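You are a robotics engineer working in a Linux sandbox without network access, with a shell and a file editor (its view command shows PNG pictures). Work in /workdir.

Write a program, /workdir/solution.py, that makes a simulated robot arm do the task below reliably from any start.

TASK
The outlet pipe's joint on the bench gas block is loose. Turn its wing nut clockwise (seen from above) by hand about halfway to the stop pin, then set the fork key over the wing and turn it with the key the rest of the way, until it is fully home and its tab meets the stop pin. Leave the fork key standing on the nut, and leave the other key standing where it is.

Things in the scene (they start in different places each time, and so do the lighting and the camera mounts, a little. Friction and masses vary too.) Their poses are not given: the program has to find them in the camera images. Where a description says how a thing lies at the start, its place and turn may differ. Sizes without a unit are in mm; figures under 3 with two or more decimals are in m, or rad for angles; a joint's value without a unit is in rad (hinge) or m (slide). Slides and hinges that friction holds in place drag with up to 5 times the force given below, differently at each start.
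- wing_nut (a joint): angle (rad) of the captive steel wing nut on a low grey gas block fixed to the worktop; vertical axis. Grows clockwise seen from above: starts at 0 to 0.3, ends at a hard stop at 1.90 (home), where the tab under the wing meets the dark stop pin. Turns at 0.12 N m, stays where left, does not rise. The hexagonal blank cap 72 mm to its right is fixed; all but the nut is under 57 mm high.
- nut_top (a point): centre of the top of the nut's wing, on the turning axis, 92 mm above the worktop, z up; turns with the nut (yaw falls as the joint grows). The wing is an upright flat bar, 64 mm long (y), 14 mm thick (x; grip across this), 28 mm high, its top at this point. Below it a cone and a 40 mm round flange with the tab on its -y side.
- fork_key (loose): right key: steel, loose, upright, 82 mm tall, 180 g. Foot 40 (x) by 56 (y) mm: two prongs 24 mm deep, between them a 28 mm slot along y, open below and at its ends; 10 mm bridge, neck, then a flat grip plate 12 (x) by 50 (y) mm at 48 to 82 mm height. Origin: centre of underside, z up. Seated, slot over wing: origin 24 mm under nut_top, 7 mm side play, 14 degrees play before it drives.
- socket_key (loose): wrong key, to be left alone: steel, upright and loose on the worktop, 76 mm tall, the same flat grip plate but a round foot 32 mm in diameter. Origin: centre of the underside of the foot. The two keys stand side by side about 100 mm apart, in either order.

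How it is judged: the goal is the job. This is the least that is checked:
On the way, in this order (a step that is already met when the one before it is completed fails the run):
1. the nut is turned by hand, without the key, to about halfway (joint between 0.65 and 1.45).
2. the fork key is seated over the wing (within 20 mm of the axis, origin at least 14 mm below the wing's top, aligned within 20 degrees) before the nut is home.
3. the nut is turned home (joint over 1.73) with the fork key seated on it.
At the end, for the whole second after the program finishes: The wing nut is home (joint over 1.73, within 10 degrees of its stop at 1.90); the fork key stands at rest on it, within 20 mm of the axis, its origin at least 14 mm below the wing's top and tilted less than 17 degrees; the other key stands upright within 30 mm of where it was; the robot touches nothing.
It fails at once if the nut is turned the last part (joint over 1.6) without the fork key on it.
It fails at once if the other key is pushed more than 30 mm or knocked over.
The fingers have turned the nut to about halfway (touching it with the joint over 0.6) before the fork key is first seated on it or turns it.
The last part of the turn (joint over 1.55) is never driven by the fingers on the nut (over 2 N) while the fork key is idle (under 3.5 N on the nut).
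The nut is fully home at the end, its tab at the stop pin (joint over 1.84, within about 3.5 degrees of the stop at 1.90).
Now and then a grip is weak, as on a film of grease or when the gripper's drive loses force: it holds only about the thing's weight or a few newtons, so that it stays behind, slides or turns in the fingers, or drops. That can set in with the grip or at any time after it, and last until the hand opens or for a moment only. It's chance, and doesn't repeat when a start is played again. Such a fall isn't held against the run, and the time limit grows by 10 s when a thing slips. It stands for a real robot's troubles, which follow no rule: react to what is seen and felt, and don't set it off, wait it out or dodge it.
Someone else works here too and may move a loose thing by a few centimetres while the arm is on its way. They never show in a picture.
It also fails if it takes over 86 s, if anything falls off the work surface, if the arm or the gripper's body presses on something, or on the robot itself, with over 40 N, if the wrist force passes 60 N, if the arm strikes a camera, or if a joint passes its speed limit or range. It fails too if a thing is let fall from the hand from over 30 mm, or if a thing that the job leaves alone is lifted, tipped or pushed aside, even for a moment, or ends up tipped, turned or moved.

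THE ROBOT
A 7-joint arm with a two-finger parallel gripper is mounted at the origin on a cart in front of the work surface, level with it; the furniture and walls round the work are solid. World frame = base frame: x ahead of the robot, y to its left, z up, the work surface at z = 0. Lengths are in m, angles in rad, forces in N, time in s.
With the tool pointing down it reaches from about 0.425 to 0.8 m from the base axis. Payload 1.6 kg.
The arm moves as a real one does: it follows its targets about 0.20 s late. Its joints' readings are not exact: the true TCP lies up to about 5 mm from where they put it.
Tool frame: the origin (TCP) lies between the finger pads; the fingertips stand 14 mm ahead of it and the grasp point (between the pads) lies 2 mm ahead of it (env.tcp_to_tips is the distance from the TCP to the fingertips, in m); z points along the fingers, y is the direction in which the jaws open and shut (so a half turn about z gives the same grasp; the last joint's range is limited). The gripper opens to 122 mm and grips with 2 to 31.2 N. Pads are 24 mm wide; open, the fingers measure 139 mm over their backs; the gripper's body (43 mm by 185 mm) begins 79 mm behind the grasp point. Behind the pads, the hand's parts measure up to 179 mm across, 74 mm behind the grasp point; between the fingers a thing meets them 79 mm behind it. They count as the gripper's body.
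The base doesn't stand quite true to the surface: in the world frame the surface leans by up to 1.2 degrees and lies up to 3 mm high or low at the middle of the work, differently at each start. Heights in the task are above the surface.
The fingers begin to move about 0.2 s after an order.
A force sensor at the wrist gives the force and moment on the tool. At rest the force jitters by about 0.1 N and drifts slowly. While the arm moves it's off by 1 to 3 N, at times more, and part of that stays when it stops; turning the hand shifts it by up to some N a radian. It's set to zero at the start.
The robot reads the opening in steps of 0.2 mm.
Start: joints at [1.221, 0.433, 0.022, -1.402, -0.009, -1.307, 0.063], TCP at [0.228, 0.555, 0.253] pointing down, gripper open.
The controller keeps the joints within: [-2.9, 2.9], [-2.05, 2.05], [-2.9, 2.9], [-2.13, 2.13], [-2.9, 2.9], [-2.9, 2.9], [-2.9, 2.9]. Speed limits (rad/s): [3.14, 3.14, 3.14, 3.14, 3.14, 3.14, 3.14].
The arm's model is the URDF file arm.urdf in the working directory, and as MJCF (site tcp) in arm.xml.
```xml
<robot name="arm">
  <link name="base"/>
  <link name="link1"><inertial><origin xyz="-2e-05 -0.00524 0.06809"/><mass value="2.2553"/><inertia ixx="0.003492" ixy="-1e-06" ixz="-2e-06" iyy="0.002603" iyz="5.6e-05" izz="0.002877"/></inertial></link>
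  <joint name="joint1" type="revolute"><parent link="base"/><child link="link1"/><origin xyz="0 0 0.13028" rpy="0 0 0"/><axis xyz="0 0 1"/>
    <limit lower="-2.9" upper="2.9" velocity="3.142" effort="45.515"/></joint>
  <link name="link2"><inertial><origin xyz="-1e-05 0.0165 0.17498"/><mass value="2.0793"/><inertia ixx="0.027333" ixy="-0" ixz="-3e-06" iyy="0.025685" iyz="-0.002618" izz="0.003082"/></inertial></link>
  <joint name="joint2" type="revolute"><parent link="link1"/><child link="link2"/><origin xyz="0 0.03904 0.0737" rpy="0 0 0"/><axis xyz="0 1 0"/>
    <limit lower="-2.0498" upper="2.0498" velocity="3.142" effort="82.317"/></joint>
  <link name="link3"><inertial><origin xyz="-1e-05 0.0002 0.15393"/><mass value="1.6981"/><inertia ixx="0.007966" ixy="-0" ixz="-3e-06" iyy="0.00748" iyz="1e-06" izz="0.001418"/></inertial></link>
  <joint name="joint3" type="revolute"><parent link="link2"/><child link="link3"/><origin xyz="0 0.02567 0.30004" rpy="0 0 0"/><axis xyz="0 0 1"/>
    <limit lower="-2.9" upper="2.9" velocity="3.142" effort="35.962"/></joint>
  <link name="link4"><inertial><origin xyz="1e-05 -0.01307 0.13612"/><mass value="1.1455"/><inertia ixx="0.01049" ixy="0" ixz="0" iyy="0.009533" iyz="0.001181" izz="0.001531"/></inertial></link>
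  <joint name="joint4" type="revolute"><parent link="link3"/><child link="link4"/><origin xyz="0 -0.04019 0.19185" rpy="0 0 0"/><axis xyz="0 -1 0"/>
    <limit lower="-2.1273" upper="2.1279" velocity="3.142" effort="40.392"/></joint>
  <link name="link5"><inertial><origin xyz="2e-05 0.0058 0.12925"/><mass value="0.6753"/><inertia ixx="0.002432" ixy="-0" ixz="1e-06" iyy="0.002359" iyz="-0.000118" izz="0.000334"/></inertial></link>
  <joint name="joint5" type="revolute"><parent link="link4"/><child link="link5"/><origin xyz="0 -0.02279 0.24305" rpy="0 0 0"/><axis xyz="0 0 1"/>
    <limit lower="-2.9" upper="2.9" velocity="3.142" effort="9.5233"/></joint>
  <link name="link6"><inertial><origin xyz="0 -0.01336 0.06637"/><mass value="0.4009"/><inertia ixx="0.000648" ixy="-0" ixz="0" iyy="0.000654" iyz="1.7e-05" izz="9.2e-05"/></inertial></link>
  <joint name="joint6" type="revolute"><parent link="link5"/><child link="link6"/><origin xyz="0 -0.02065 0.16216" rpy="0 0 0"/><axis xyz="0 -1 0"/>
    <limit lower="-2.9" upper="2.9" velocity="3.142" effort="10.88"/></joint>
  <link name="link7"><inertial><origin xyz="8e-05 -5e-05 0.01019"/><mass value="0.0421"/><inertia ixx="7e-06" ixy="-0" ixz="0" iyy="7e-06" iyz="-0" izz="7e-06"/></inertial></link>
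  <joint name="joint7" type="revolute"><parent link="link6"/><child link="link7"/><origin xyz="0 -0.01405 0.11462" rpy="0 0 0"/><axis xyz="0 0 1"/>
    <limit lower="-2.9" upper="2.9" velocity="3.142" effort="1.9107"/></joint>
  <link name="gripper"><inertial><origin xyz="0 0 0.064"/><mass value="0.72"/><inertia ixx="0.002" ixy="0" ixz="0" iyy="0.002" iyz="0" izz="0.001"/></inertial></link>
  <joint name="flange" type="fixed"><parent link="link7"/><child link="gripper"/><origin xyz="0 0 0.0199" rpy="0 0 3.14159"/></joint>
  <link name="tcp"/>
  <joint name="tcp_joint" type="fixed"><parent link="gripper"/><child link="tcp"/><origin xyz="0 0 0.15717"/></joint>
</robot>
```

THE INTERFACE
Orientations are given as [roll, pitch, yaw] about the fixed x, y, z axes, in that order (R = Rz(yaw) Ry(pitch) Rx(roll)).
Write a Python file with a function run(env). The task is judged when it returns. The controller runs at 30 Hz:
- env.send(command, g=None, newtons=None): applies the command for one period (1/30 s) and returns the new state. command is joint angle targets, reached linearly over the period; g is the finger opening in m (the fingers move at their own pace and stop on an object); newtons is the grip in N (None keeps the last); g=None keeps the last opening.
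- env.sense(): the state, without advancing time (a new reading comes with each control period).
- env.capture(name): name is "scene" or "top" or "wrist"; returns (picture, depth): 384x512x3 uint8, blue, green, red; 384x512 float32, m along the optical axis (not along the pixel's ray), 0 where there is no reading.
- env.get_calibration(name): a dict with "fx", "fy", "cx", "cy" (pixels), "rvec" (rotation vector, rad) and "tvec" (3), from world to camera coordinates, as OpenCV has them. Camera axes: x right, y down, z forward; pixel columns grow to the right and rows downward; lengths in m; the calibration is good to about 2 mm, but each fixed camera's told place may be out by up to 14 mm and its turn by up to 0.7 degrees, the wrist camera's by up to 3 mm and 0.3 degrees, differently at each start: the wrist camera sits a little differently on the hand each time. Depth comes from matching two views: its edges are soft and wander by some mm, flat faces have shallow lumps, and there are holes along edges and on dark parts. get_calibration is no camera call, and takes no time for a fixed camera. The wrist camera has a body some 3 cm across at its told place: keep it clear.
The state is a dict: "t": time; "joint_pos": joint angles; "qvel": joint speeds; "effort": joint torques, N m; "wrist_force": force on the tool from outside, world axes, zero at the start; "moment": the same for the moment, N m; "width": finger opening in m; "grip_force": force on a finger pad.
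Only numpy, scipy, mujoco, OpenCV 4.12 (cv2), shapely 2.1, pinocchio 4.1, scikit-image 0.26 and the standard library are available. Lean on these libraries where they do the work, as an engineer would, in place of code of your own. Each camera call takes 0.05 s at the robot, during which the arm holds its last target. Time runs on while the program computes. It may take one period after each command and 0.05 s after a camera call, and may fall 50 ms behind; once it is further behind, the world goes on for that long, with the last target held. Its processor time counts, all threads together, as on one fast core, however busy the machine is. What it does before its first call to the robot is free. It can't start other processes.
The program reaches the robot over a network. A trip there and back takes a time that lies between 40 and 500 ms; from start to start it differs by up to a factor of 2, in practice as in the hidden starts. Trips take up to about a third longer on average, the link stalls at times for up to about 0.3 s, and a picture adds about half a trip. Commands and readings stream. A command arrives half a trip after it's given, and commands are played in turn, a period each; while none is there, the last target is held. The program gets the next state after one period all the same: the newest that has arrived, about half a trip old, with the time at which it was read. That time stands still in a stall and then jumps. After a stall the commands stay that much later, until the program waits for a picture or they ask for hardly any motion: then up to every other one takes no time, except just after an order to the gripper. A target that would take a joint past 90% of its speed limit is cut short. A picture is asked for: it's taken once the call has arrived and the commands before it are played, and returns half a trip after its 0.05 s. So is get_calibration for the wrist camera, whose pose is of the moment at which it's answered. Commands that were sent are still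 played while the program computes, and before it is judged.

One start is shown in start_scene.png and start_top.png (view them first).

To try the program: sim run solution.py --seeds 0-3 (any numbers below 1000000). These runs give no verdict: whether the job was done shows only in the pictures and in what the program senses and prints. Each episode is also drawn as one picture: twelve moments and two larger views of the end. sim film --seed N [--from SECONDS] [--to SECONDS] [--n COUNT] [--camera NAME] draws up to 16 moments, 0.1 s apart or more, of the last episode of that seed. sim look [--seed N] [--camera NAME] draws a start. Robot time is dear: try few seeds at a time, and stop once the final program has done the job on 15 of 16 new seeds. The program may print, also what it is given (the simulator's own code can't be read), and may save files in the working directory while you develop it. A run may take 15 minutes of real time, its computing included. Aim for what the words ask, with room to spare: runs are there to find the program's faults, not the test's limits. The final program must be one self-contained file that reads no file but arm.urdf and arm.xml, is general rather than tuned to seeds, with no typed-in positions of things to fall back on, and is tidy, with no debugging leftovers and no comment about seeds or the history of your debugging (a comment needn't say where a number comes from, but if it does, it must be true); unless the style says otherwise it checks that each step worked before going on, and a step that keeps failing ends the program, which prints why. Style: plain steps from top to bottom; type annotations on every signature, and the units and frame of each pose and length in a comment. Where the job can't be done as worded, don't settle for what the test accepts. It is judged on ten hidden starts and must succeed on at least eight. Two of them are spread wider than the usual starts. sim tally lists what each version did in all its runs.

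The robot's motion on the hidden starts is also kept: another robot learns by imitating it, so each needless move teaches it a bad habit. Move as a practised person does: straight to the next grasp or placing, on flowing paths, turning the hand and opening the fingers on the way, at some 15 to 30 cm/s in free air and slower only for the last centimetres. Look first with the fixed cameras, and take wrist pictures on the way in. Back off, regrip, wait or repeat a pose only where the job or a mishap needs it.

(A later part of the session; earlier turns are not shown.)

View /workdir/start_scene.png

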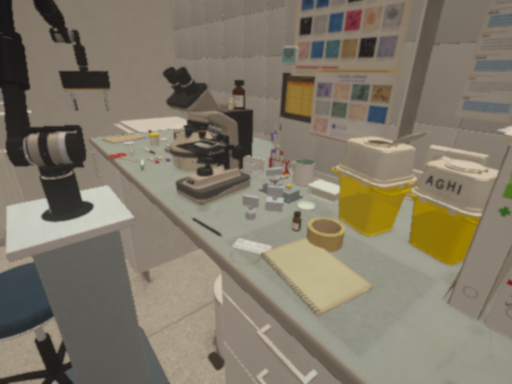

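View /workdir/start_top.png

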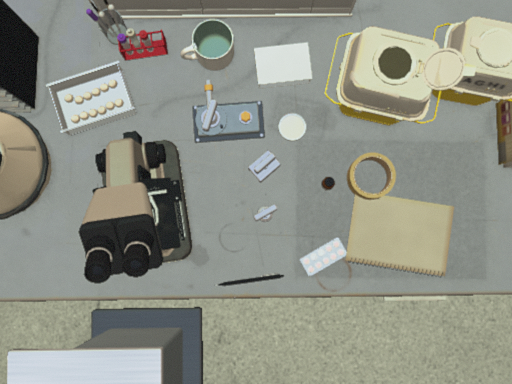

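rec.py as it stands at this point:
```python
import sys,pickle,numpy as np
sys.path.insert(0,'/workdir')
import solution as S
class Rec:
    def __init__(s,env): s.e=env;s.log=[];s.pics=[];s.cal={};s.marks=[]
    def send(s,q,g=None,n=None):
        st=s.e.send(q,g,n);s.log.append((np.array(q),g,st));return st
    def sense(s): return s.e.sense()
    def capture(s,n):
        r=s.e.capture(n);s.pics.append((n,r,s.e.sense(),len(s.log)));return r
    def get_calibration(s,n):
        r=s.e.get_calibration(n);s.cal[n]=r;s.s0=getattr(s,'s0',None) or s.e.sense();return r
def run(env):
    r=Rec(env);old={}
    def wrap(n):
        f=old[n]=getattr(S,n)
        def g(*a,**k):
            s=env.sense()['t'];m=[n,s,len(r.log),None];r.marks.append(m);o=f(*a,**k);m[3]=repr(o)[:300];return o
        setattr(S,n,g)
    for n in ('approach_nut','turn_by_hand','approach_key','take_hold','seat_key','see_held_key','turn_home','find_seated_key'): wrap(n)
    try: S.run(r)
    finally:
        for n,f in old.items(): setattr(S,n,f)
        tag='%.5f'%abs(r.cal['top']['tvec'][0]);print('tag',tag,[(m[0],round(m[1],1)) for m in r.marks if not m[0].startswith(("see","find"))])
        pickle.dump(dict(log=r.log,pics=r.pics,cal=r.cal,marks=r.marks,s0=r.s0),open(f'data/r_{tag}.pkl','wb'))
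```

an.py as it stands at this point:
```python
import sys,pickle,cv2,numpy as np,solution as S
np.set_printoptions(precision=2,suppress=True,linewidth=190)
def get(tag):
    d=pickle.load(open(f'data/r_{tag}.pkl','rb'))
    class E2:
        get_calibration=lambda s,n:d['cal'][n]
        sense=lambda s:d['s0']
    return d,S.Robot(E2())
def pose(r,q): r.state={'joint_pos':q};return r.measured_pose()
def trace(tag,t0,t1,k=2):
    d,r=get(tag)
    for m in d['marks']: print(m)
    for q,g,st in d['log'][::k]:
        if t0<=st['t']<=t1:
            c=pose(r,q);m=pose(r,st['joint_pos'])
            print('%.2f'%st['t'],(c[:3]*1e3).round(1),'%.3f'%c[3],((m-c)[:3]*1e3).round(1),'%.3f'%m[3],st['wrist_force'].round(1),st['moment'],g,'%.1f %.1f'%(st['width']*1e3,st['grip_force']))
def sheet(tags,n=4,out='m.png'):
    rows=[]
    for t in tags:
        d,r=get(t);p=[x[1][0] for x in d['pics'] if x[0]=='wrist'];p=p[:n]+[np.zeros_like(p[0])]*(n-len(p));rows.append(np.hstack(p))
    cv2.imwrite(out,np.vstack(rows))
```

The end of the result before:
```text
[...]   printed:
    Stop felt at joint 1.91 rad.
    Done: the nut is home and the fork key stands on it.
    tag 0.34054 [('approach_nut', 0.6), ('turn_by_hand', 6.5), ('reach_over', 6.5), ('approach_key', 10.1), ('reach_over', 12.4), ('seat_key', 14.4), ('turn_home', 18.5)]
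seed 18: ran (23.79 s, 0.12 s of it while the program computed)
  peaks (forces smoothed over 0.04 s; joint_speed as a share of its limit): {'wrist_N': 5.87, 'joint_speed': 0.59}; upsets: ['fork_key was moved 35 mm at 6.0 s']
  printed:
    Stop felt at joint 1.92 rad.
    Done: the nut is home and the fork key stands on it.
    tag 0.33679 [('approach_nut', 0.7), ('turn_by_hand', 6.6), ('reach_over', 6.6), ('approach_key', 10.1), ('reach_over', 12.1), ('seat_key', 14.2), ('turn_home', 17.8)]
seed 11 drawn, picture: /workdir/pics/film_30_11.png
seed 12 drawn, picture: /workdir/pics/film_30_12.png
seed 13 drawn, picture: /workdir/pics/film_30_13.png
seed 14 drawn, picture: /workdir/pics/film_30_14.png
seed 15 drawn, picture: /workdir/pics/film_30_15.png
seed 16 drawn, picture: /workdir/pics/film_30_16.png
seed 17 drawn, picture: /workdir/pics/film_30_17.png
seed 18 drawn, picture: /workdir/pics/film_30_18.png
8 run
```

```bash
cd /workdir; cat > inj.py <<'E'
import sys,numpy as np
sys.path.insert(0,'/workdir')
import rec, solution as S
# tag: (phase, start s after the phase begins, kind)
F={'0.36375':('turn_by_hand',2.4,'weak'),'0.36945':('seat_key',0.95,'drop'),'0.33466':('turn_home',0.9,'weak'),
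   '0.33969':('seat_key',1.25,'drop'),'0.34727':('seat_key',0,'offset'),'0.36437':('seat_key',2.9,'drop'),'0.34054':('seat_key',0.0,'weak'),'0.33679':('seat_key',0.7,'drop')}
def send(s,q,g=None,n=None):
    ph,dt,kind=F['%.5f'%abs(s.cal['top']['tvec'][0])]
    m=[m for m in s.marks if m[0]==ph]
    if m and not getattr(s,'over',0) and len(s.log)-m[0][2]>=dt*30:
        s.k=getattr(s,'k',0)+1
        if g>0: s.over=1
        elif kind=='weak': n=2.
        elif kind=='drop' and s.k<5: g=0.018
    st=s.e.send(q,g,n);s.log.append((np.array(q),g,st));return st
rec.Rec.send=send
def run(env):
    f=S.seat_key;n=[0]
    if F['%.5f'%abs(env.get_calibration('top')['tvec'][0])][2]=='offset':
        def g(r,c,nut):
            if not n[0]: nut.wing.top[:2]+=.012*S.heading(nut.wing.yaw+np.pi/2)
            n[0]=1;return f(r,c,nut)
        S.seat_key=g
    rec.run(env);S.seat_key=f
E
mkdir -p keep; cp data/r_* keep/; sim run inj.py --seeds 11-18
```

```text
seed 11: ran (29.57 s, 0.16 s of it while the program computed)
  peaks (forces smoothed over 0.04 s; joint_speed as a share of its limit): {'wrist_N': 3.82, 'joint_speed': 0.94}
  printed:
    Turning by hand: the part turned in the fingers; looking again.
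    Stop felt at joint 1.91 rad.
    Done: the nut is home and the fork key stands on it.
    tag 0.36375 [('approach_nut', 0.7), ('turn_by_hand', 6.7), ('reach_over', 6.7), ('reach_over', 11.6), ('approach_key', 15.4), ('reach_over', 17.7), ('seat_key', 19.8), ('turn_home', 23.7)]
seed 12: ran (22.81 s, 0.09 s of it while the program computed)
  peaks (forces smoothed over 0.04 s; joint_speed as a share of its limit): {'wrist_N': 2.83, 'joint_speed': 0.58}
  printed:
    Turning with the key: the part slipped out of the fingers; looking again.
    Stopped: the fork key is not standing anywhere in view.
    tag 0.36945 [('approach_nut', 0.6), ('turn_by_hand', 6.4), ('reach_over', 6.4), ('approach_key', 10.1), ('reach_over', 12.1), ('seat_key', 14.2), ('approach_key', 16.2)]
seed 13: ran (29.38 s, 0.12 s of it while the program computed)
  peaks (forces smoothed over 0.04 s; joint_speed as a share of its limit): {'wrist_N': 4.02, 'joint_speed': 0.95}; upsets: ['fork_key was moved 32 mm at 5.7 s']
  printed:
    Turning with the key: the part turned in the fingers; looking again.
    Stop felt at joint 1.91 rad.
    Done: the nut is home and the fork key stands on it.
    tag 0.33466 [('approach_nut', 0.8), ('turn_by_hand', 6.8), ('reach_over', 6.8), ('approach_key', 10.5), ('reach_over', 12.4), ('seat_key', 14.7), ('turn_home', 18.3), ('approach_key', 20.2), ('reach_over', 21.9), ('turn_home', 24.1)]
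seed 14: ran (24.85 s, 0.12 s of it while the program computed)
  peaks (forces smoothed over 0.04 s; joint_speed as a share of its limit): {'wrist_N': 2.94, 'joint_speed': 0.38}
  printed:
    Turning with the key: the key is not upright in the fingers; looking again.
    Stopped: the fork key is not standing anywhere in view.
    tag 0.33969 [('approach_nut', 0.8), ('turn_by_hand', 6.7), ('reach_over', 6.7), ('approach_key', 10.4), ('reach_over', 12.8), ('seat_key', 15.0), ('approach_key', 17.7)]
seed 15: ran (38.93 s, 0.37 s of it while the program computed)
  peaks (forces smoothed over 0.04 s; joint_speed as a share of its limit): {'wrist_N': 28.57, 'joint_speed': 0.6}
  printed:
    Turning with the key: the hand bumped into something, so the key was put back; looking again.
    Stop felt at joint 1.90 rad.
    Done: the nut is home and the fork key stands on it.
    tag 0.34727 [('approach_nut', 1.0), ('turn_by_hand', 6.8), ('reach_over', 6.8), ('approach_key', 10.4), ('reach_over', 12.6), ('seat_key', 14.9), ('approach_key', 24.7), ('reach_over', 26.7), ('seat_key', 28.9), ('turn_home', 32.7)]
seed 16: ran (41.34 s, 0.19 s of it while the program computed)
  peaks (forces smoothed over 0.04 s; joint_speed as a share of its limit): {'wrist_N': 36.3, 'joint_speed': 0.5}; upsets: ['fork_key was moved 20 mm at 6.2 s']
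  printed:
    Turning with the key: the part turned in the fingers, so the key was put back; looking again.
    Stop felt at joint 1.91 rad.
    Done: the nut is home and the fork key stands on it.
    tag 0.36437 [('approach_nut', 0.8), ('turn_by_hand', 7.0), ('reach_over', 7.0), ('approach_key', 10.7), ('reach_over', 13.4), ('seat_key', 15.6), ('approach_key', 26.3), ('reach_over', 28.7), ('seat_key', 30.7), ('turn_home', 35.1)]
seed 17: ran (28.6 s, 0.17 s of it while the program computed)
  peaks (forces smoothed over 0.04 s; joint_speed as a share of its limit): {'wrist_N': 5.82, 'joint_speed': 0.42}
  printed:
    Turning with the key: the grip went weak; looking again.
    Stop felt at joint 1.91 rad.
    Done: the nut is home and the fork key stands on it.
    tag 0.34054 [('approach_nut', 0.6), ('turn_by_hand', 6.5), ('reach_over', 6.5), ('approach_key', 10.1), ('reach_over', 12.4), ('seat_key', 14.4), ('approach_key', 15.3), ('reach_over', 16.8), ('seat_key', 18.8), ('turn_home', 22.8)]
seed 18: ran (22.94 s, 0.2 s of it while the program computed)
  peaks (forces smoothed over 0.04 s; joint_speed as a share of its limit): {'wrist_N': 3.39, 'joint_speed': 0.58}; upsets: ['fork_key was moved 35 mm at 6.1 s']
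  printed:
    Turning with the key: the part slipped out of the fingers; looking again.
    Stopped: the fork key is not standing anywhere in view.
    tag 0.33679 [('approach_nut', 0.7), ('turn_by_hand', 6.7), ('reach_over', 6.7), ('approach_key', 10.2), ('reach_over', 12.2), ('seat_key', 14.3), ('approach_key', 16.1)]
seed 11 drawn, picture: /workdir/pics/film_38_11.png
seed 12 drawn, picture: /workdir/pics/film_38_12.png
seed 13 drawn, picture: /workdir/pics/film_38_13.png
seed 14 drawn, picture: /workdir/pics/film_38_14.png
seed 15 drawn, picture: /workdir/pics/film_38_15.png
seed 16 drawn, picture: /workdir/pics/film_38_16.png
seed 17 drawn, picture: /workdir/pics/film_38_17.png
seed 18 drawn, picture: /workdir/pics/film_38_18.png
8 run
```

```bash
cd /workdir; python -c "
from an import *
rows=[]
for t in ['0.36945','0.33969','0.33679']:
    d,r=get(t);p=[x[1][0] for x in d['pics'] if x[0]=='wrist'];rows.append(np.hstack([p[-4],p[-3],p[-1]]))
cv2.imwrite('m.png',np.vstack(rows))
trace('0.36375',8.9,10.6,1);trace('0.36437',18,21,3);trace('0.33969',15.8,17.8,3)" | grep -v "^\['"
```

View /workdir/m.png

```text
8.92 [ 553.5 -417.5   80.8] -0.450 [-0.  -0.3  0.2] -0.442 [-0.4  0.5  0.4] [-0.15  0.08  0.01] 0.0 13.9 31.0
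8.94 [ 553.5 -417.5   80.8] -0.459 [-0.  -0.2  0.2] -0.442 [-0.4  0.7  0.2] [-0.15  0.08  0.  ] 0.0 13.9 31.0
8.99 [ 553.5 -417.5   80.8] -0.473 [-0.  -0.2  0.2] -0.442 [-0.4  0.6  0.4] [-0.14  0.08  0.01] 0.0 13.9 31.0
9.02 [ 553.5 -417.5   80.8] -0.492 [-0.  -0.2  0.2] -0.442 [-0.4  0.7  0.3] [-0.14  0.08  0.  ] 0.0 13.9 31.0
9.06 [ 553.5 -417.6   80.8] -0.517 [-0.  -0.2  0.2] -0.442 [-0.5  0.7  0.4] [-0.15  0.09  0.01] 0.0 13.9 31.0
9.09 [ 553.5 -417.6   80.8] -0.546 [-0.  -0.2  0.2] -0.442 [-0.5  0.8  0.4] [-0.14  0.08  0.01] 0.0 13.9 31.0
9.12 [ 553.5 -417.6   80.8] -0.577 [-0.  -0.2  0.2] -0.442 [-0.5  0.5  0.4] [-0.13  0.08 -0.  ] 0.0 13.9 31.0
9.16 [ 553.5 -417.6   80.8] -0.610 [-0.  -0.2  0.2] -0.442 [-0.4  0.5  0.4] [-0.14  0.08  0.01] 0.0 13.9 31.0
9.19 [ 553.5 -417.6   80.8] -0.644 [-0.  -0.2  0.2] -0.442 [-0.4  0.6  0.5] [-0.14  0.08  0.  ] 0.0 13.9 31.0
9.22 [ 553.5 -417.6   80.8] -0.677 [-0.  -0.2  0.2] -0.442 [-0.4  0.6  0.5] [-0.12  0.09  0.01] 0.0 13.9 31.0
9.25 [ 553.5 -417.6   80.8] -0.710 [-0.  -0.2  0.2] -0.442 [-0.6  0.6  0.5] [-0.14  0.08  0.01] 0.0 13.9 31.0
9.29 [ 553.5 -417.6   80.8] -0.744 [-0.  -0.1  0.2] -0.442 [-0.5  0.8  0.4] [-0.14  0.08  0.01] 0.0 13.9 31.0
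9.32 [ 553.5 -417.6   80.8] -0.777 [-0.  -0.1  0.2] -0.443 [-0.5  0.8  0.7] [-0.11  0.07  0.07] 0.0 13.9 31.0
9.36 [ 553.5 -417.6   80.8] -0.810 [-0.  -0.1  0.2] -0.444 [-0.7  0.8  0.5] [-0.12  0.06  0.2 ] 0.0 13.9 31.0
9.39 [ 553.5 -417.6   80.8] -0.844 [ 0.1 -0.1  0.2] -0.470 [-0.5  0.6 -0.5] [-0.11  0.03  0.  ] 0.0 14.5 0.7
9.43 [ 553.5 -417.6   80.8] -0.877 [ 0.  -0.1  0.2] -0.472 [-0.6  1.   0.6] [ 0.   -0.    0.15] 0.0 14.7 2.6
9.45 [ 553.5 -417.7   80.8] -0.910 [ 0.  -0.1  0.2] -0.485 [-0.2  1.1  0.7] [ 0.03 -0.06  0.09] 0.0 14.9 2.0
9.49 [ 553.5 -417.7   80.8] -0.944 [-0.  -0.   0.1] -0.509 [-0.3  0.9  0. ] [-0.02  0.03  0.09] 0.0 15.4 2.1
9.53 [ 553.5 -417.7   80.8] -0.977 [ 0.1 -0.1  0.1] -0.533 [-0.2  0.2 -0.5] [-0.05 -0.03  0.1 ] 0.0 15.9 2.2
9.54 [ 553.5 -417.7   80.8] -1.010 [ 0.2 -0.2  0.1] -0.545 [ 0.   0.1 -0.3] [-0.06 -0.04  0.09] 0.0 16.2 2.2
9.59 [ 553.5 -417.7   80.8] -1.044 [-0.1 -0.   0.1] -0.585 [-0.9  0.7  0.6] [-0.02  0.03  0.1 ] 0.0 17.3 2.4
9.62 [ 553.5 -417.7   80.8] -1.077 [-0.3  0.1  0.1] -0.614 [-0.9  0.7  0.2] [-0.02  0.03  0.1 ] 0.0 18.0 2.5
9.66 [ 553.5 -417.7   80.8] -1.110 [-0.5  0.2  0.1] -0.644 [0.3 0.3 0. ] [-0.01  0.02  0.11] 0.0 18.6 2.6
9.69 [ 553.5 -417.7   80.8] -1.064 [-0.8  0.3  0.2] -0.675 [-0.7  0.3  0.4] [-0.03  0.03  0.13] 0.0 19.5 2.8
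9.72 [ 553.5 -417.7   80.8] -1.017 [-0.7  0.3  0.2] -0.699 [-0.4  0.3  0.2] [-0.04  0.01  0.1 ] 0.0 20.2 2.8
9.76 [ 553.5 -417.7   80.8] -0.970 [-0.4  0.1  0.2] -0.738 [-0.7  1.   0.5] [-0.03  0.02  0.13] 0.0 21.2 3.0
9.78 [ 553.5 -417.7   80.8] -0.924 [-0.1  0.   0.2] -0.762 [-0.8  0.3  0.3] [-0.04  0.02  0.13] 0.0 21.9 3.1
9.82 [ 553.5 -417.7   80.8] -0.877 [ 0.2 -0.1  0.2] -0.802 [ 0.1  0.1 -0.2] [-0.05 -0.01  0.16] 0.0 23.1 3.4
9.84 [ 553.5 -417.7   80.8] -0.831 [ 0.1 -0.1  0.2] -0.818 [-0.5  0.   1.1] [-0.04 -0.02  0.16] 0.0 23.6 3.7
9.89 [ 553.5 -417.7   80.8] -0.784 [ 0.  -0.1  0.2] -0.866 [-1.4  0.1  0.6] [-0.02  0.01  0.19] 0.0 25.1 4.1
9.92 [ 553.5 -417.7   80.8] -0.737 [ 0.1 -0.1  0.1] -0.890 [-1.2  0.3  0.7] [-0.03 -0.01  0.21] 0.0 25.8 4.4
9.95 [ 553.5 -417.7   80.8] -0.691 [ 0.1 -0.1  0.1] -0.922 [-1.   0.5  1. ] [-0.06 -0.01  0.23] 0.0 27.0 4.9
9.98 [ 553.5 -417.7   80.8] -0.644 [ 0.1 -0.1  0.1] -0.954 [0.1 0.7 0.5] [-0.07 -0.02  0.26] 0.0 28.0 5.5
10.03 [ 553.5 -417.7   80.8] -0.644 [ 0.1 -0.1  0.1] -0.985 [-0.3  0.6  0.2] [-0.08 -0.02  0.3 ] 0.046 29.2 6.2
10.05 [ 553.5 -417.7   80.8] -0.644 [ 0.1 -0.1  0.1] -0.995 [-0.1  0.3  0.2] [-0.07 -0.02  0.32] 0.046 29.8 6.5
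10.08 [ 553.5 -417.7   80.8] -0.644 [ 0.2 -0.1  0.1] -1.000 [0.2 0.6 0.3] [-0.09 -0.02  0.33] 0.046 29.9 6.7
10.12 [ 553.5 -417.7   80.8] -0.644 [ 0.2 -0.1  0.1] -0.997 [-0.1  0.7  0.4] [-0.09 -0.03  0.27] 0.046 29.8 5.6
10.16 [ 553.5 -417.7   80.8] -0.644 [ 0.2 -0.1  0.1] -0.985 [0.  0.6 0.6] [-0.1  -0.04  0.11] 0.046 29.6 2.8
10.19 [ 553.5 -417.7   80.9] -0.644 [-0. -0.  0.] -0.964 [-0.3  0.5  0.2] [-0.01  0.03  0.02] 0.046 28.9 1.4
10.22 [ 553.5 -417.7   81.3] -0.644 [-0.3  0.1 -0.5] -0.933 [-0.1  0.7 -0.3] [0.01 0.   0.01] 0.046 27.7 1.5
10.26 [ 553.5 -417.7   82.5] -0.644 [-0.1 -0.  -1.7] -0.898 [0.5 1.  0.3] [ 0.   -0.    0.04] 0.046 26.3 1.5
10.29 [ 553.5 -417.7   84.7] -0.644 [ 0.2 -0.2 -3.8] -0.840 [ 0.8 -0.1 -0.3] [-0.06 -0.01  0.54] 0.046 23.4 23.6
10.32 [ 553.5 -417.7   88.1] -0.644 [-0.3  0.1 -7.3] -0.801 [-0.9  0.3  0.5] [-0.08  0.02  0.46] 0.046 22.2 24.0
10.36 [ 553.4 -417.6   92.8] -0.644 [ -0.6   0.2 -12. ] -0.766 [-1.1 -0.1  0.4] [-0.07  0.04  0.36] 0.046 21.2 24.3
10.39 [ 553.3 -417.5   98.6] -0.644 [ -0.8   0.3 -17.8] -0.735 [-0.8  0.   0.2] [-0.08  0.06  0.34] 0.046 20.3 24.7
10.42 [ 553.  -417.3  105.1] -0.644 [ -0.7   0.2 -24.3] -0.716 [-1.3  0.7  0.4] [-0.1   0.08  0.31] 0.046 19.8 25.0
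10.46 [ 552.5 -416.9  111.8] -0.644 [ -0.4  -0.2 -31. ] -0.691 [-0.6  0.9  0.3] [-0.09  0.08  0.3 ] 0.046 19.2 25.3
10.48 [ 551.5 -416.1  118.2] -0.644 [  0.5  -0.8 -37.5] -0.690 [-0.8  0.2  0.2] [-0.16  0.12  0.07] 0.046 19.8 3.5
10.53 [ 550. -415.  124.] -0.644 [  2.1  -1.9 -43.3] -0.686 [ 1.1  1.9 -0.4] [ 0.06 -0.05  0.01] 0.046 24.5 0.0
10.55 [ 548.1 -413.6  129. ] -0.644 [  3.9  -3.7 -48.3] -0.669 [-0.3  0.1 -0.2] [-0.07  0.05  0.06] 0.046 28.4 0.0
10.58 [ 545.8 -411.8  133.2] -0.644 [  6.6  -5.1 -52.5] -0.670 [0.2 1.2 0.1] [ 0.06 -0.03  0.01] 0.046 34.2 0.0
18.48 [ 569.9 -397.8  185.2] -1.212 [0.1 0.4 0.2] -1.211 [-1.   1.6 -2.1] [ 0.07  0.04 -0.04] 0.0 11.8 31.0
18.58 [ 569.7 -397.4  182.7] -1.212 [0.3 0.  2.7] -1.211 [-0.8  1.6 -2.2] [ 0.07  0.05 -0.03] 0.0 11.8 31.0
18.68 [ 569.5 -396.7  176.7] -1.212 [ 0.7 -0.7  8.6] -1.211 [-0.9  1.7 -2.2] [ 0.07  0.06 -0.03] 0.0 11.8 31.0
18.78 [ 569.3 -396.3  171. ] -1.212 [ 0.8 -1.  14.4] -1.211 [-0.9  1.5 -2.3] [ 0.06  0.05 -0.03] 0.0 11.8 31.0
18.88 [ 569.3 -396.2  167.3] -1.212 [ 0.9 -1.1 18.1] -1.211 [-1.   1.5 -2.1] [ 0.07  0.05 -0.03] 0.0 11.8 31.0
18.97 [ 569.3 -396.2  164.2] -1.212 [ 1.3 -1.3 21. ] -1.211 [-1.1  1.5 -2.3] [ 0.08  0.07 -0.03] 0.0 11.8 31.0
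19.07 [ 569.3 -396.2  161.2] -1.212 [ 2.5 -1.9 23.3] -1.211 [-1.3  1.7 -2.1] [ 0.08  0.06 -0.04] 0.0 11.8 31.0
19.18 [ 569.3 -396.1  158.2] -1.212 [ 2.9 -1.8 21.2] -1.212 [-0.2  0.6 -2.3] [ 0.06  0.02 -0.04] 0.018 11.8 31.0
19.28 [ 569.3 -396.1  155.2] -1.212 [ 0.9 -0.2 17.9] -1.212 [-1.   1.5 -2.2] [ 0.08  0.05 -0.03] 0.0 11.8 31.0
19.38 [ 569.3 -396.1  152.2] -1.212 [-0.4  0.4 16.5] -1.212 [-0.6  2.  -2.5] [ 0.09  0.06 -0.04] 0.0 11.8 31.0
19.48 [ 569.3 -396.1  149.2] -1.212 [ 0.1 -0.2 16.3] -1.212 [-1.   1.7 -1.6] [ 0.06  0.05 -0.04] 0.0 11.8 31.0
19.57 [ 569.3 -396.1  146.3] -1.212 [ 0.2 -0.2 16.1] -1.212 [-0.2  1.7 -2.1] [ 0.08  0.03 -0.03] 0.0 11.8 31.0
19.68 [ 569.3 -396.1  143.8] -1.212 [ 0.3 -0.6 16.4] -1.212 [-0.9  1.5  0.4] [ 0.07  0.05 -0.03] 0.0 16.4 0.0
19.78 [ 569.4 -396.5  157.7] -1.212 [ 0.3 -0.1 -0.4] -1.212 [-0.3  1.8 -0.2] [ 0.08  0.04 -0.03] 0.0 14.5 0.0
19.88 [ 569.5 -396.7  162.4] -1.212 [ 0.3 -0.1 -5.9] -1.212 [-1.2  2.8  7.1] [ 0.33  0.17 -0.03] 0.0 11.8 31.0
19.98 [ 569.5 -396.7  166.4] -1.212 [  0.3  -0.1 -10. ] -1.212 [-2.7  3.9 12.1] [ 0.57  0.46 -0.04] 0.0 11.8 31.0
20.07 [ 567.8 -396.   180.7] -1.223 [  2.   -0.8 -24.3] -1.212 [-3.9  4.5 15.8] [ 0.73  0.7  -0.04] 0.0 11.8 31.0
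20.18 [ 559.5 -392.3  197.3] -1.277 [ 10.4  -4.4 -40.9] -1.211 [-3.1  3.8 14.8] [ 0.56  0.55 -0.04] 0.0 11.8 31.0
20.26 [ 543.6 -385.5  205.4] -1.379 [ 26.1 -11.2 -48.9] -1.212 [-0.8  2.1  7.7] [ 0.2   0.06 -0.04] 0.0 11.8 31.0
20.38 [ 525.3 -377.5  207.6] -1.498 [ 44.5 -19.1 -51. ] -1.212 [0.  1.2 1.5] [ 0.03 -0.14 -0.03] 0.0 11.8 30.9
20.48 [ 506.8 -369.5  207.6] -1.617 [ 59.3 -25.  -49.8] -1.214 [-0.6  1.9 -3.3] [ 0.09  0.04 -0.03] 0.0 11.8 30.9
20.58 [ 488.3 -361.5  206.1] -1.736 [ 75.3 -32.5 -38.8] -1.231 [-0.5  1.1 -2.8] [ 0.14 -0.04 -0.01] 0.0 11.8 30.9
20.67 [ 469.9 -353.6  203.1] -1.855 [ 92.9 -39.  -20.6] -1.267 [ 1.1  2.1 -1.9] [ 0.21 -0.21 -0.02] 0.0 11.8 30.9
20.78 [ 451.6 -345.7  198.7] -1.972 [ 99.9 -39.8  -0.1] -1.357 [ 0.1  2.6 -1.5] [ 0.05 -0.   -0.02] 0.0 11.8 30.9
20.87 [ 433.6 -337.9  192.6] -2.089 [105.1 -40.6  10.2] -1.440 [ 1.   2.3 -3.2] [ 0.1  -0.03 -0.02] 0.0 11.8 30.9
20.97 [ 416.  -330.2  184.4] -2.202 [105.3 -40.6  20.8] -1.552 [ 0.6  0.6 -2.3] [ 0.09  0.02 -0.04] 0.0 11.8 30.9
15.81 [ 454.3 -357.7  160.5] -1.685 [-86.6  28.2 -66.1] -2.155 [-0.8  2.4 -0.4] [-0.03 -0.01  0.01] 0.0 11.8 30.9
15.90 [ 473.2 -364.1  168.2] -1.575 [-96.9  29.  -58.8] -2.102 [-0.4  0.8 -0.7] [-0.09  0.07  0.01] 0.0 11.8 30.9
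16.00 [ 492.2 -370.6  175.1] -1.464 [-100.6   31.1  -49.5] -2.017 [-1.3  0.8 -0.1] [ 0.01 -0.01  0.  ] 0.0 11.8 30.9
16.11 [ 511.4 -377.1  181.3] -1.352 [-99.5  30.2 -41.9] -1.909 [-0.3  0.1 -0.2] [ 0.01 -0.03  0.01] 0.0 11.8 30.9
16.19 [ 530.2 -383.5  186.3] -1.242 [-103.1   31.1  -38.3] -1.822 [ 0.6  1.1 -0.9] [-0.01 -0.02  0.  ] 0.0 11.8 30.9
16.31 [ 547.6 -389.4  189.7] -1.141 [-99.1  29.8 -31.6] -1.696 [-0.6  1.2 -0.8] [ 0.   -0.01  0.  ] 0.018 11.8 30.9
16.41 [ 562.4 -394.4  190.7] -1.055 [-95.   28.3 -24.9] -1.587 [ 0.1 -0.2 -0.2] [-0.01 -0.01  0.02] 0.0 11.8 30.9
16.51 [ 573.2 -398.1  188.3] -0.992 [-86.8  25.4 -15.6] -1.476 [ 0.1  1.2 -0.4] [-0.02 -0.02  0.01] 0.0 11.8 30.9
16.60 [ 578.5 -399.9  184.6] -0.961 [-74.5  21.3  -6.4] -1.375 [ 0.5  2.2 -0.4] [-0.02 -0.02  0.01] 0.0 11.8 30.9
16.71 [ 579.6 -400.2  182.8] -0.955 [-55.6  14.7   0.5] -1.258 [ 1.7  0.2 -0.1] [-0.02 -0.03  0.  ] 0.0 11.8 30.9
16.79 [ 579.6 -400.2  182.7] -0.955 [-41.4   9.6   3.6] -1.175 [-0.1  0.6  1.7] [-0.   -0.02  0.02] 0.0 14.7 0.0
16.91 [ 579.6 -400.2  182.7] -0.955 [-25.7   3.8   5.3] -1.078 [0.1 0.3 2.8] [ 0.07 -0.04 -0.  ] 0.0 16.2 0.0
17.01 [ 579.6 -400.2  182.7] -0.955 [-15.3  -0.9   3.2] -1.017 [-0.7 -0.7  2. ] [-0.11  0.03  0.02] 0.0 3.6 0.0
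17.10 [ 579.6 -400.2  182.7] -0.955 [-9.7 -1.7  0.8] -0.986 [0.3 1.  1.9] [ 0.03 -0.05  0.  ] 0.0 0.5 0.0
17.69 [ 579.6 -400.2  182.7] -0.955 [ 0.2  0.6 -0. ] -0.954 [0.2 0.3 1.7] [ 0.   -0.02  0.01] 0.046 0.5 0.0
17.80 [ 579.6 -400.2  182.8] -0.955 [ 0.3  0.5 -0.1] -0.954 [0.  0.4 1.8] [ 0.   -0.01  0.01] 0.046 0.5 0.0
```

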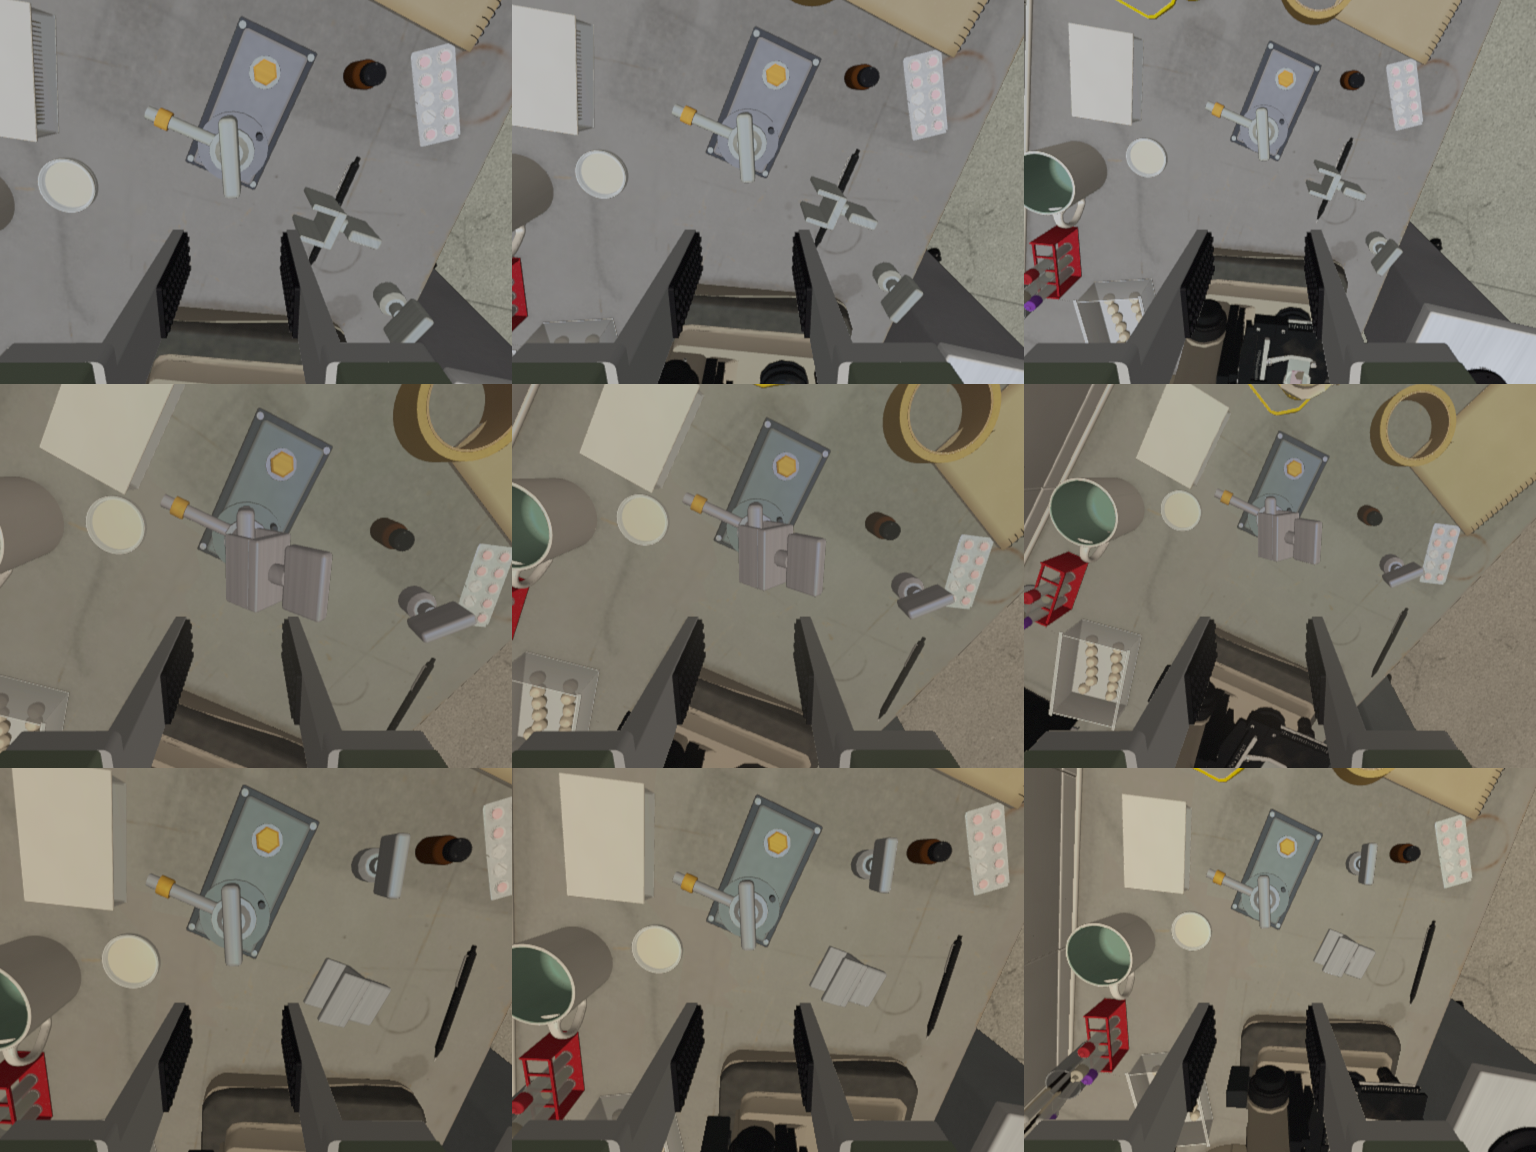

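```bash
cd /workdir; python -c "
from an import *
import glob
for t in ['0.36375','0.33466']:
    d,r=get(t);V=np.array([s['qvel'] for q,g,s in d['log']]);i=abs(V).max(1).argmax();print(t,d['log'][i][2]['t'],V[i])
    for q,g,s in d['log'][i-8:i+5]: print('  ',s['t'],s['qvel'][6].round(2),round(s['width']*1e3,1),round(s['grip_force'],1),s['moment'][2].round(2))
trace('0.33466',19.3,20.9,2)
for f in glob.glob('keep/*'):
    d=pickle.load(open(f,'rb'));V=np.array([s['qvel'] for q,g,s in d['log']]);i=abs(V).max(1).argmax();m=[m for m in d['marks'] if m[0]=='see_held_key']
    print(f,d['log'][i][2]['t'],V[i],m[0][3],d['marks'][-1][3][14:])
"| grep -v "^\['"
```

```text
0.36375 15.7333 [ 0.01  0.02 -0.03  0.    0.12 -0.03  1.87]
   15.475 0.14 13.9 31.1 0.41
   15.5083 0.11 13.9 31.1 0.41
   15.5417 0.09 13.9 31.1 0.41
   15.575 0.07 13.9 31.1 0.4
   15.6 0.06 13.9 31.1 0.4
   15.6417 0.04 13.9 31.1 0.41
   15.675 0.04 13.9 31.1 0.4
   15.7083 0.03 13.9 31.1 0.41
   15.7333 1.87 14.7 0.0 -0.01
   15.775 0.65 19.3 0.0 0.17
   15.8083 -0.81 24.6 0.0 -0.03
   15.8417 0.47 30.4 0.0 0.02
   15.8667 0.31 35.2 0.0 -0.0
0.33466 19.5083 [-0.01  0.   -0.01 -0.    0.07  0.01  1.69]
   19.25 1.23 11.8 31.0 0.25
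   19.2917 1.03 11.8 31.0 0.22
   19.325 0.98 11.8 31.0 0.23
   19.3583 0.98 11.8 31.0 0.23
   19.3833 0.99 11.8 31.0 0.22
   19.4167 1.0 11.8 31.0 0.22
   19.4583 0.99 11.8 31.0 0.22
   19.4833 0.99 11.8 31.0 0.22
   19.5083 1.69 12.7 2.0 -0.05
   19.5667 0.77 13.9 2.1 -0.04
   19.6 1.05 14.5 2.2 0.0
   19.6167 0.89 14.9 2.3 0.04
   19.6583 0.97 15.9 2.4 0.05
19.36 [ 546.5 -357.4  138.9] -2.130 [-1.   0.1 -0.2] -1.623 [ 1.8  0.2 -1.2] [-0.06  0.14  0.23] 0.0 11.8 31.0
19.42 [ 546.5 -357.4  138.9] -2.193 [-0.9  0.1 -0.2] -1.681 [ 2.1  0.8 -1.7] [0.   0.07 0.22] 0.0 11.8 31.0
19.48 [ 546.5 -357.5  138.9] -2.249 [-0.7  0.2 -0.2] -1.747 [ 1.6 -0.4 -0.9] [-0.06  0.06  0.22] 0.0 11.8 31.0
19.57 [ 546.5 -357.5  138.9] -2.294 [-0.7  0.1 -0.4] -1.842 [ 1.7 -0.8 -1.7] [-0.04 -0.04 -0.04] 0.0 13.9 2.1
19.62 [ 546.5 -357.5  138.9] -2.327 [-0.6  0.2 -0.4] -1.889 [ 2.4 -0.  -1.6] [-0.04 -0.03  0.04] 0.0 14.9 2.3
19.70 [ 546.4 -357.5  138.9] -2.348 [-0.5  0.3 -0.5] -1.972 [ 2.4 -1.1 -1.8] [-0.02 -0.02  0.05] 0.0 16.9 2.5
19.76 [ 546.4 -357.5  138.9] -2.272 [-0.5  0.3 -0.5] -2.029 [ 2.7 -0.2 -1.6] [-0.01 -0.03  0.06] 0.0 18.3 2.8
19.82 [ 546.4 -357.5  138.9] -2.197 [-0.5  0.3 -0.4] -2.085 [ 2.1 -0.2 -1.5] [ 0.   -0.04  0.07] 0.0 19.8 3.1
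19.89 [ 546.4 -357.5  138.9] -2.122 [-0.5  0.3 -0.4] -2.153 [ 2.2 -0.4 -1.6] [-0.01 -0.04  0.1 ] 0.0 21.9 3.5
19.96 [ 546.4 -357.5  138.9] -2.047 [-0.5  0.2 -0.4] -2.206 [ 2.4  0.7 -1.5] [-0.   -0.03  0.13] 0.0 23.4 4.1
20.03 [ 546.4 -357.5  138.9] -1.972 [-0.5  0.2 -0.3] -2.255 [ 2.  -0.  -1.4] [-0.02 -0.03  0.17] 0.0 25.1 4.7
20.09 [ 546.4 -357.5  138.9] -1.972 [-0.5  0.2 -0.3] -2.278 [ 1.9 -0.8 -0.9] [-0.03 -0.02  0.18] 0.046 25.8 5.1
20.17 [ 546.4 -357.5  138.9] -1.972 [-0.5  0.2 -0.3] -2.277 [ 1.6 -1.1 -0.6] [-0.01 -0.04  0.13] 0.046 26.0 4.3
20.23 [ 546.4 -357.5  139. ] -1.972 [-0.5  0.3 -0.6] -2.254 [ 1.6 -0.7 -1.4] [ 0.01 -0.05  0.01] 0.046 25.5 1.8
20.30 [ 546.4 -357.5  140.7] -1.972 [-0.5  0.4 -2.3] -2.198 [ 1.5 -0.3 -1.7] [ 0.03 -0.03 -0.01] 0.046 23.6 1.6
20.37 [ 546.4 -357.5  146.7] -1.972 [-0.5 -0.5 -8.2] -2.127 [ 1.8 -1.8 -1.9] [-0.23  0.08  0.14] 0.046 15.4 26.4
20.43 [ 546.6 -357.3  158.2] -1.975 [ -0.9  -0.7 -19.7] -2.071 [ 2.4 -2.1 -2.4] [-0.08 -0.01  0.25] 0.046 12.1 30.1
20.49 [ 547.3 -356.5  172.5] -1.989 [ -1.7  -1.5 -34. ] -2.035 [ 3.  -0.5 -0.7] [-0.03 -0.08 -0.02] 0.046 11.8 31.0
20.57 [ 548.9 -354.4  185.2] -2.024 [ -3.2  -3.5 -46.5] -2.007 [ 2.7 -0.2 -0.9] [-0.01 -0.04 -0.04] 0.046 14.0 0.0
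20.62 [ 551.5 -351.1  193.5] -2.078 [ -5.5  -7.1 -54.6] -1.993 [ 2.2 -0.5 -0.2] [-0.03 -0.05 -0.03] 0.046 22.6 0.0
20.68 [ 554.4 -347.3  198.3] -2.140 [ -9.  -10.5 -59.7] -1.984 [ 2.7 -0.3 -0.3] [-0.02 -0.06 -0.05] 0.046 33.2 0.0
20.75 [ 557.  -344.   201.2] -2.194 [-12.6 -13.2 -62.2] -1.979 [ 2.4 -1.2 -0.4] [-0.01 -0.06 -0.04] 0.046 42.6 0.0
20.82 [ 558.7 -341.7  203.3] -2.231 [-14.8 -15.2 -62.1] -1.977 [ 1.6 -0.5 -0.7] [-0.03 -0.03 -0.03] 0.046 45.1 0.0
20.89 [ 559.6 -340.6  204.5] -2.249 [-15.4 -16.4 -55.9] -1.980 [ 2.2 -0.1 -0.9] [-0.02 -0.04 -0.04] 0.046 45.8 0.0
keep/r_0.36393.pkl 22.8083 [ 0.   -0.   -0.04  0.03  0.24 -0.2   1.4 ] array([ 0.0025624 ,  0.        , -0.01566487]) [ 0.61262898, -0.30998763,  0.15032017]), yaw=-2.3597178125441545)
keep/r_0.33679.pkl 10.4667 [ 0.01  0.    0.01 -0.01 -0.07  0.02  1.4 ] (0.001524086068752671, np.float64(-0.015450135878163573), -0.0076854713140219804) [ 0.58177716, -0.38397606,  0.15826594]), yaw=-2.3832803022745264)
keep/r_0.34458.pkl 10.85 [ 0.    0.01 -0.07  0.02  0.14  0.08  1.93] array([-0.00141866,  0.        , -0.01397095]) [ 0.47371642, -0.41654851,  0.15196539]), yaw=1.054020058486069)
Traceback (most recent call last):
  File "<string>", line 10, in <module>
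    print(f,d['log'][i][2]['t'],V[i],m[0][3],d['marks'][-1][3][14:])
                                             ~~~~~~~~~~~~~~~~~^^^^^
TypeError: 'NoneType' object is not subscriptable
```

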